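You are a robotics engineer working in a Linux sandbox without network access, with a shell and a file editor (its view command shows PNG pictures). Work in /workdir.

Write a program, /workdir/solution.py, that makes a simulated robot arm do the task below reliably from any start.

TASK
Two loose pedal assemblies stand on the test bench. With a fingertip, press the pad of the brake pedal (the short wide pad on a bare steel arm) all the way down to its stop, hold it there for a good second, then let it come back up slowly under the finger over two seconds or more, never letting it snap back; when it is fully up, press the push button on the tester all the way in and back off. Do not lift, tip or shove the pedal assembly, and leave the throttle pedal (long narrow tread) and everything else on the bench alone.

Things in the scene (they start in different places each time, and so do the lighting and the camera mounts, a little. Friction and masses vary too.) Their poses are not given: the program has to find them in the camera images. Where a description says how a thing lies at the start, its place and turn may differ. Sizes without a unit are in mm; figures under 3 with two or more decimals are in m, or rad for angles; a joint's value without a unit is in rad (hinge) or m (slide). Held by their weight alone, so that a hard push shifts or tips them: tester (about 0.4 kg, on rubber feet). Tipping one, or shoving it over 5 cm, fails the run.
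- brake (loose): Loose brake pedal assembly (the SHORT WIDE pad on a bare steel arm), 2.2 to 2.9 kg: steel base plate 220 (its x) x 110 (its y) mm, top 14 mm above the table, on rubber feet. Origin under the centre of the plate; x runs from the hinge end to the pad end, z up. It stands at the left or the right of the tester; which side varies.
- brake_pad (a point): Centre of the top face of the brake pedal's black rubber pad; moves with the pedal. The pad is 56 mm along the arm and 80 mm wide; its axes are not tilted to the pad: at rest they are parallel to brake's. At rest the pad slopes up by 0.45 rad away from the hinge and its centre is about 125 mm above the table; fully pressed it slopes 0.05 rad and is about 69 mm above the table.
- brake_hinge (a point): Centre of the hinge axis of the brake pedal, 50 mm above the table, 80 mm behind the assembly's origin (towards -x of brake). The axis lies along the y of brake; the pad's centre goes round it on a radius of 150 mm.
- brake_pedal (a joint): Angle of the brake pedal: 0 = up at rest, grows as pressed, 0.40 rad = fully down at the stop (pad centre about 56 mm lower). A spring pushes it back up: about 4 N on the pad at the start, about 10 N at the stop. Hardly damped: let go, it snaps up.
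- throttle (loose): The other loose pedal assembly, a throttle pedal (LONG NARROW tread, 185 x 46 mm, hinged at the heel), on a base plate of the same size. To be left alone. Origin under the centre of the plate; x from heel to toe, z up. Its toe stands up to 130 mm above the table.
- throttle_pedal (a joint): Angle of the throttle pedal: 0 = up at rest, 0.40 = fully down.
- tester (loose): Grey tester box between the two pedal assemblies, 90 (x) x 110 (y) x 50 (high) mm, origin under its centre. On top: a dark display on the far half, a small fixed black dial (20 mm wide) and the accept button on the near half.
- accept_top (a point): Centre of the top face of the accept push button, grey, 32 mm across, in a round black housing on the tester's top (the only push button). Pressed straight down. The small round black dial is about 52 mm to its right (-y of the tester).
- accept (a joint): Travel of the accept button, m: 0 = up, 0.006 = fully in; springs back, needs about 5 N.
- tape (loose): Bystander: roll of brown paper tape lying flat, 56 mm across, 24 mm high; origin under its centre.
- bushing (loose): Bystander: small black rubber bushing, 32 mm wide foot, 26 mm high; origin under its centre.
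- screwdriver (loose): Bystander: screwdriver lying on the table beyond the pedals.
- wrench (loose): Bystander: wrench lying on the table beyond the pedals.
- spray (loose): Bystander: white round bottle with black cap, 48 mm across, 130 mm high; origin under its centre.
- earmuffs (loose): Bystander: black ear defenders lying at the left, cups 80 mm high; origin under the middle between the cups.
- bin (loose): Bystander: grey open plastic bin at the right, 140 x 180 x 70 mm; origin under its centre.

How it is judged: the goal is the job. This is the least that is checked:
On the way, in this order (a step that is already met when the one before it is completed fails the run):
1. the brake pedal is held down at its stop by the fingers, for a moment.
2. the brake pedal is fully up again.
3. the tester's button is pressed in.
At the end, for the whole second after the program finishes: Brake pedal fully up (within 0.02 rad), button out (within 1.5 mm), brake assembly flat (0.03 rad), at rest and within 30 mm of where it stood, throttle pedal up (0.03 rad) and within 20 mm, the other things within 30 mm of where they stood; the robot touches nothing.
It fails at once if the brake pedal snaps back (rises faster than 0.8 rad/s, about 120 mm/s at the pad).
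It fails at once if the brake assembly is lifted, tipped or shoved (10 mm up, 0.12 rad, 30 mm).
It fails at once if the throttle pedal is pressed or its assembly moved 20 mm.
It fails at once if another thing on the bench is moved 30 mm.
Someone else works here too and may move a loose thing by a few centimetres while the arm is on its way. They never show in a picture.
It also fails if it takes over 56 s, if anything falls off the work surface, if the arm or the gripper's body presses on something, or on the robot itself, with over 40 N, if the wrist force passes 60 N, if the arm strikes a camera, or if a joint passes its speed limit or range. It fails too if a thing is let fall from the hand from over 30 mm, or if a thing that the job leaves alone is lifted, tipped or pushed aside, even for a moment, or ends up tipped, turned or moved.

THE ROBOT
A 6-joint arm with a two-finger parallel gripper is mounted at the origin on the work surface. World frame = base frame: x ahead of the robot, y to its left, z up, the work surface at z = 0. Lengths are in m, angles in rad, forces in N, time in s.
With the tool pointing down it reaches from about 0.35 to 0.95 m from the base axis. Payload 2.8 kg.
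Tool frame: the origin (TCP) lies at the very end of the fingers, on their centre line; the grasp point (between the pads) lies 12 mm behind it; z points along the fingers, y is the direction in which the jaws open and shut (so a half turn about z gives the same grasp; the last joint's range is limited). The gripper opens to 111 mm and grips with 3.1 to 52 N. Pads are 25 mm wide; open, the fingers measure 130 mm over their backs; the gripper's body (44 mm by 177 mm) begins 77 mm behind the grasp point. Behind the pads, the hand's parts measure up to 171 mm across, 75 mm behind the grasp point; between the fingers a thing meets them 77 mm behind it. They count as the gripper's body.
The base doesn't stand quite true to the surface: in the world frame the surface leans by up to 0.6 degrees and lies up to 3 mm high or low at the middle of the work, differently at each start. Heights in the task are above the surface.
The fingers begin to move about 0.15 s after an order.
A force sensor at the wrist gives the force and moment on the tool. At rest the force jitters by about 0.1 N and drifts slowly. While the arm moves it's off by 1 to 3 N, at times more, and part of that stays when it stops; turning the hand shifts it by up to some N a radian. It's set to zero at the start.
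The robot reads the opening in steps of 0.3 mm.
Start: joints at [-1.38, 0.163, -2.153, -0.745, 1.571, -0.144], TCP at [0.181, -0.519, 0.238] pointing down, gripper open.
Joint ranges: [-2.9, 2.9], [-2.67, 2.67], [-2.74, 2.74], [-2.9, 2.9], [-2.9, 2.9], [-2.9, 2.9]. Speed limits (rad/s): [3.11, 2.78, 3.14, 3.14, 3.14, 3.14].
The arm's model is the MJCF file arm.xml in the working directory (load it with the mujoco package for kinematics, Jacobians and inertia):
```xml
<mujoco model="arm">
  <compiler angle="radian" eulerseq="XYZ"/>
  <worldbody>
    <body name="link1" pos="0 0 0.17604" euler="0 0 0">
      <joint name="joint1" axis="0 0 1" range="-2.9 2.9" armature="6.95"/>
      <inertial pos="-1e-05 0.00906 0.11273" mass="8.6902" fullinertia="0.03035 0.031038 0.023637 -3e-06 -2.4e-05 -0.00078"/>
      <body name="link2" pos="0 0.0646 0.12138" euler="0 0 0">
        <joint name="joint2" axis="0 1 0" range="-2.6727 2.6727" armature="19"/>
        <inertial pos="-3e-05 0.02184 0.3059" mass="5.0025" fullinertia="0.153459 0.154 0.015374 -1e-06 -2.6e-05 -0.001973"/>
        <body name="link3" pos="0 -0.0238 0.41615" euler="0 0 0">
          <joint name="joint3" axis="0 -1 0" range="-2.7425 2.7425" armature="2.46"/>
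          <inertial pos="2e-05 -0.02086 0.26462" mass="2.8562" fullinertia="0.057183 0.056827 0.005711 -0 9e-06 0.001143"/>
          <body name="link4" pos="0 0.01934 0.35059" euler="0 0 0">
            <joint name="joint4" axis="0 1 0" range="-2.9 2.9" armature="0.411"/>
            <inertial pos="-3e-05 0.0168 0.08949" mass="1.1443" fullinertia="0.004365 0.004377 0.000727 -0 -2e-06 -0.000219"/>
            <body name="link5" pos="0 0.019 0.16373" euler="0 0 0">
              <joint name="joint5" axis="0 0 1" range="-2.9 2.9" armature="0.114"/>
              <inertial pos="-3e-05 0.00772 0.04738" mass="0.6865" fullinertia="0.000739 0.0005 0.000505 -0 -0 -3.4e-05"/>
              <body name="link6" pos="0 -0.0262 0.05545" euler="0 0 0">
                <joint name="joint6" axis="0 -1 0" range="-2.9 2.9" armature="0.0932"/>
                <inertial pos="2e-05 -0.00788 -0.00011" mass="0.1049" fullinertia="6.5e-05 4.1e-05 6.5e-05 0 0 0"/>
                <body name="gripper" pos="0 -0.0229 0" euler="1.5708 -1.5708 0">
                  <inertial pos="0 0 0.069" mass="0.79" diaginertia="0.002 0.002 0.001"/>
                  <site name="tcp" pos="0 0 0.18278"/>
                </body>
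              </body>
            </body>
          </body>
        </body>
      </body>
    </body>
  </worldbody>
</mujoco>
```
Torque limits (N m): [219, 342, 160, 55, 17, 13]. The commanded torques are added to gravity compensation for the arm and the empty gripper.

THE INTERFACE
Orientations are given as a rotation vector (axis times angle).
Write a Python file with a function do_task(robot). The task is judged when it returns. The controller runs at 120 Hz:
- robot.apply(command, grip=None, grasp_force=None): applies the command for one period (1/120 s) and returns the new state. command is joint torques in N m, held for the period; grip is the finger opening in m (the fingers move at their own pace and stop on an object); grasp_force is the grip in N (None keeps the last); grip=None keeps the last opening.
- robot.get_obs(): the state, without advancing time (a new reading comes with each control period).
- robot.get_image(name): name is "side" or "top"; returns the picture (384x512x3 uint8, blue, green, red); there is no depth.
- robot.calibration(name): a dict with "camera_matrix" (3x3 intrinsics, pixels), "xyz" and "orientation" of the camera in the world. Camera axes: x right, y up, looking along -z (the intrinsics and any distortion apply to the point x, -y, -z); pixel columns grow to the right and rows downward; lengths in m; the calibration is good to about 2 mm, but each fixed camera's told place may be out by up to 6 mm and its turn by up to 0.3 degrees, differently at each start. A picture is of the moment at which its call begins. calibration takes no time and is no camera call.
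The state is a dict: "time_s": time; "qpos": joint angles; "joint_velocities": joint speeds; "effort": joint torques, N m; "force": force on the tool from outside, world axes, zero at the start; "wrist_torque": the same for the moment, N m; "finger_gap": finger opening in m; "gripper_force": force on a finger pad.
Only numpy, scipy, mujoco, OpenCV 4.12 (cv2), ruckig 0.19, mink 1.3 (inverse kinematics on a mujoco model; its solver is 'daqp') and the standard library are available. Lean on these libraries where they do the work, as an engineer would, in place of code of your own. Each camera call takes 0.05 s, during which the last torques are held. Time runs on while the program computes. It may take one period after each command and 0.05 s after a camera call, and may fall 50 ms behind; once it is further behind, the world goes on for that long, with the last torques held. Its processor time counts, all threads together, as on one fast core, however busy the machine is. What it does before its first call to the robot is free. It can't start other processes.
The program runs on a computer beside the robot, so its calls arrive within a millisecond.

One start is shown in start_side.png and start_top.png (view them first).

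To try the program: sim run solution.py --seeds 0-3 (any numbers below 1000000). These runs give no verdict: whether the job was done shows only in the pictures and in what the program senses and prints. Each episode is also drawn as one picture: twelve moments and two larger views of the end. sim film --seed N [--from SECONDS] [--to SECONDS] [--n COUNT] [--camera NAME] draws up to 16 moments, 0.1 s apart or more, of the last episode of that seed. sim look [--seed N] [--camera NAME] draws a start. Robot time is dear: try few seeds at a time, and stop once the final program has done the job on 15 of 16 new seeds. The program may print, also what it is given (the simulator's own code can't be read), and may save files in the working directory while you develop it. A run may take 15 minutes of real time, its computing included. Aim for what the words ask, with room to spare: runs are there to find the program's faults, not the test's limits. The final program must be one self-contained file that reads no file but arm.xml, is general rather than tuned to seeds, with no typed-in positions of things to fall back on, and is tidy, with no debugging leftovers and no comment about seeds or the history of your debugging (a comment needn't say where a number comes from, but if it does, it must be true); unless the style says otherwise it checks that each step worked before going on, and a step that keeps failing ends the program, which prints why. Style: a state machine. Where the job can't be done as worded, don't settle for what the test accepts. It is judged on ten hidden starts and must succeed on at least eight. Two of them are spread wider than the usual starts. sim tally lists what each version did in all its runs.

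View /workdir/start_side.png

View /workdir/start_top.png

```bash
cd /workdir; ls -la; cat arm.xml | head -5; sim --help; nproc; python -V
```

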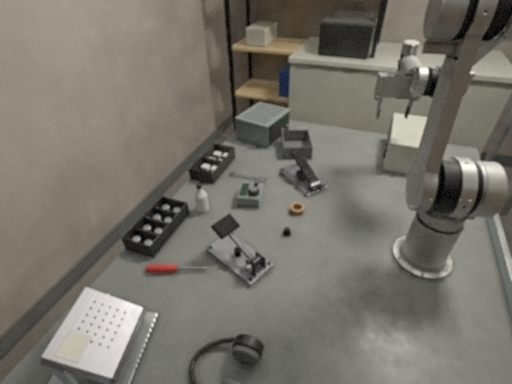

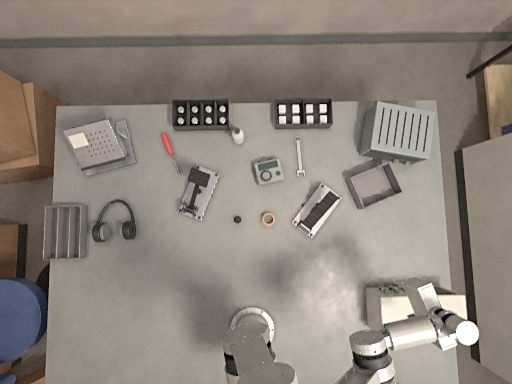

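```text
total 528
drwxr-xr-x  3 agent agent   4096 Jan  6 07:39 .
drwxr-xr-x 23 root  root    4096 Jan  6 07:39 ..
-rw-r--r--  1 agent agent   2086 Jan  1  1970 arm.xml
drwxr-xr-x  2 agent agent   4096 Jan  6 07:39 pics
-rw-r--r--  1 agent agent 258888 Jan  1  1970 start_side.png
-rw-r--r--  1 agent agent 259481 Jan  1  1970 start_top.png
<mujoco model="arm">
  <compiler angle="radian" eulerseq="XYZ"/>
  <worldbody>
    <body name="link1" pos="0 0 0.17604" euler="0 0 0">
      <joint name="joint1" axis="0 0 1" range="-2.9 2.9" armature="6.95"/>
usage: sim [-h] {run,look,film,tally} ...

positional arguments:
  {run,look,film,tally}

options:
  -h, --help            show this help message and exit
4
Python 3.13.15
```

```bash
cd /workdir; sim run --help; sim look --help; sim film --help; sim tally --help; ls pics
cat > grab.py <<'E'
import numpy as np, cv2, pickle, os, time
def do_task(robot):
    os.makedirs('data',exist_ok=True)
    d={n:robot.calibration(n) for n in('side','top')}
    print(d); print(robot.get_obs())
    ims={n:[robot.get_image(n) for _ in range(4)] for n in('side','top')}
    k=len(os.listdir('data'))
    pickle.dump((d,ims),open(f'data/{k}.pkl','wb'))
    print(k, robot.get_obs())
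E
sim run grab.py --seeds 0
```

```text
usage: sim run [-h] [--seeds SEEDS] [--film] program

positional arguments:
  program

options:
  -h, --help     show this help message and exit
  --seeds SEEDS
  --film
usage: sim look [-h] [--seed SEED] [--camera CAMERA]

options:
  -h, --help       show this help message and exit
  --seed SEED
  --camera CAMERA
usage: sim film [-h] [--seed SEED] [--from START] [--to STOP] [--n N]
                [--camera CAMERA]

options:
  -h, --help       show this help message and exit
  --seed SEED
  --from START
  --to STOP
  --n N
  --camera CAMERA
usage: sim tally [-h] [program]

positional arguments:
  program

options:
  -h, --help  show this help message and exit
seed 0: ran (1.7 s)
  peaks (forces smoothed over 0.04 s; joint_speed as a share of its limit): {'wrist_N': 0.03, 'joint_speed': 0.0}
  printed:
    {'side': {'camera_matrix': array([[310.90568682,   0.        , 258.47353515],
           [  0.        , 310.90568682, 194.64602171],
           [  0.        ,   0.        ,   1.        ]]), 'xyz': array([0.26102267, 0.82912632, 0.83957127]), 'orientation': array([ 0.21478461, -1.19532798, -2.51118671])}, 'top': {'camera_matrix': array([[287.87404032,   0.        , 254.54715412],
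           [  0.        , 287.87404032, 190.85234841],
           [  0.        ,   0.        ,   1.        ]]), 'xyz': array([ 0.47813941, -0.02218627,  1.23614737]), 'orientation': array([ 0.08085471, -0.07590394, -1.57688783])}}
    {'time_s': 0.0, 'qpos': array([-1.38041251,  0.16307134, -2.15380677, -0.74448684,  1.57080017,
           -0.14443638]), 'joint_velocities': array([ 5.61003286e-04, -3.24121760e-04, -1.13326478e-03, -4.69315369e-04,
           -9.33414605e-04, -3.66567708e-05]), 'effort': array([-3.67777912e-02, -2.26424817e+01,  1.66675950e+01, -4.39398464e+00,
           -5.06201689e-03,  1.00485461e-02]), 'force': array([0., 0., 0.]), 'wrist_torque': array([-4.70849380e-05, -6.62500120e-04,  4.00753212e-04]), 'gripper_force': 0.0, 'finger_gap': 0.11084000000000001}
    0 {'time_s': 0.4, 'qpos': array([-1.38039698,  0.16309726, -2.15384683, -0.74451382,  1.57079035,
           -0.14440316]), 'joint_velocities': array([-1.12232529e-04, -5.11930554e-04, -5.38653172e-04,  8.98286131e-05,
            4.18218690e-04,  5.30560118e-04]), 'effort': array([-4.97662248e-02, -2.27004362e+01,  1.67948674e+01, -4.39219777e+00,
           -3.35414897e-02,  8.19684310e-03]), 'force': array([0.07453318, 0.17798914, 0.07405439]), 'wrist_torque': array([-0.00069543, -0.01345722,  0.00410207]), 'gripper_force': 0.0, 'finger_gap': 0.11084000000000001}
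1 run
```

```bash
cd /workdir; sim look --seed 1; sim look --seed 1 --camera top; ls pics; python -c "
import cv2,glob
for f in glob.glob('pics/*'): print(f,cv2.imread(f).shape)
"; sim tally
```

```text
picture: /workdir/pics/look_1.png
picture: /workdir/pics/look_2.png
look_1.png
look_2.png
pics/look_1.png (384, 512, 3)
pics/look_2.png (384, 512, 3)
version 1, grab.py: 1 runs, on seeds 0; peak wrist force 0 N, highest fall 0 mm, largest shift of a thing to be left alone 0 mm
The program as it stands hasn't run.
```

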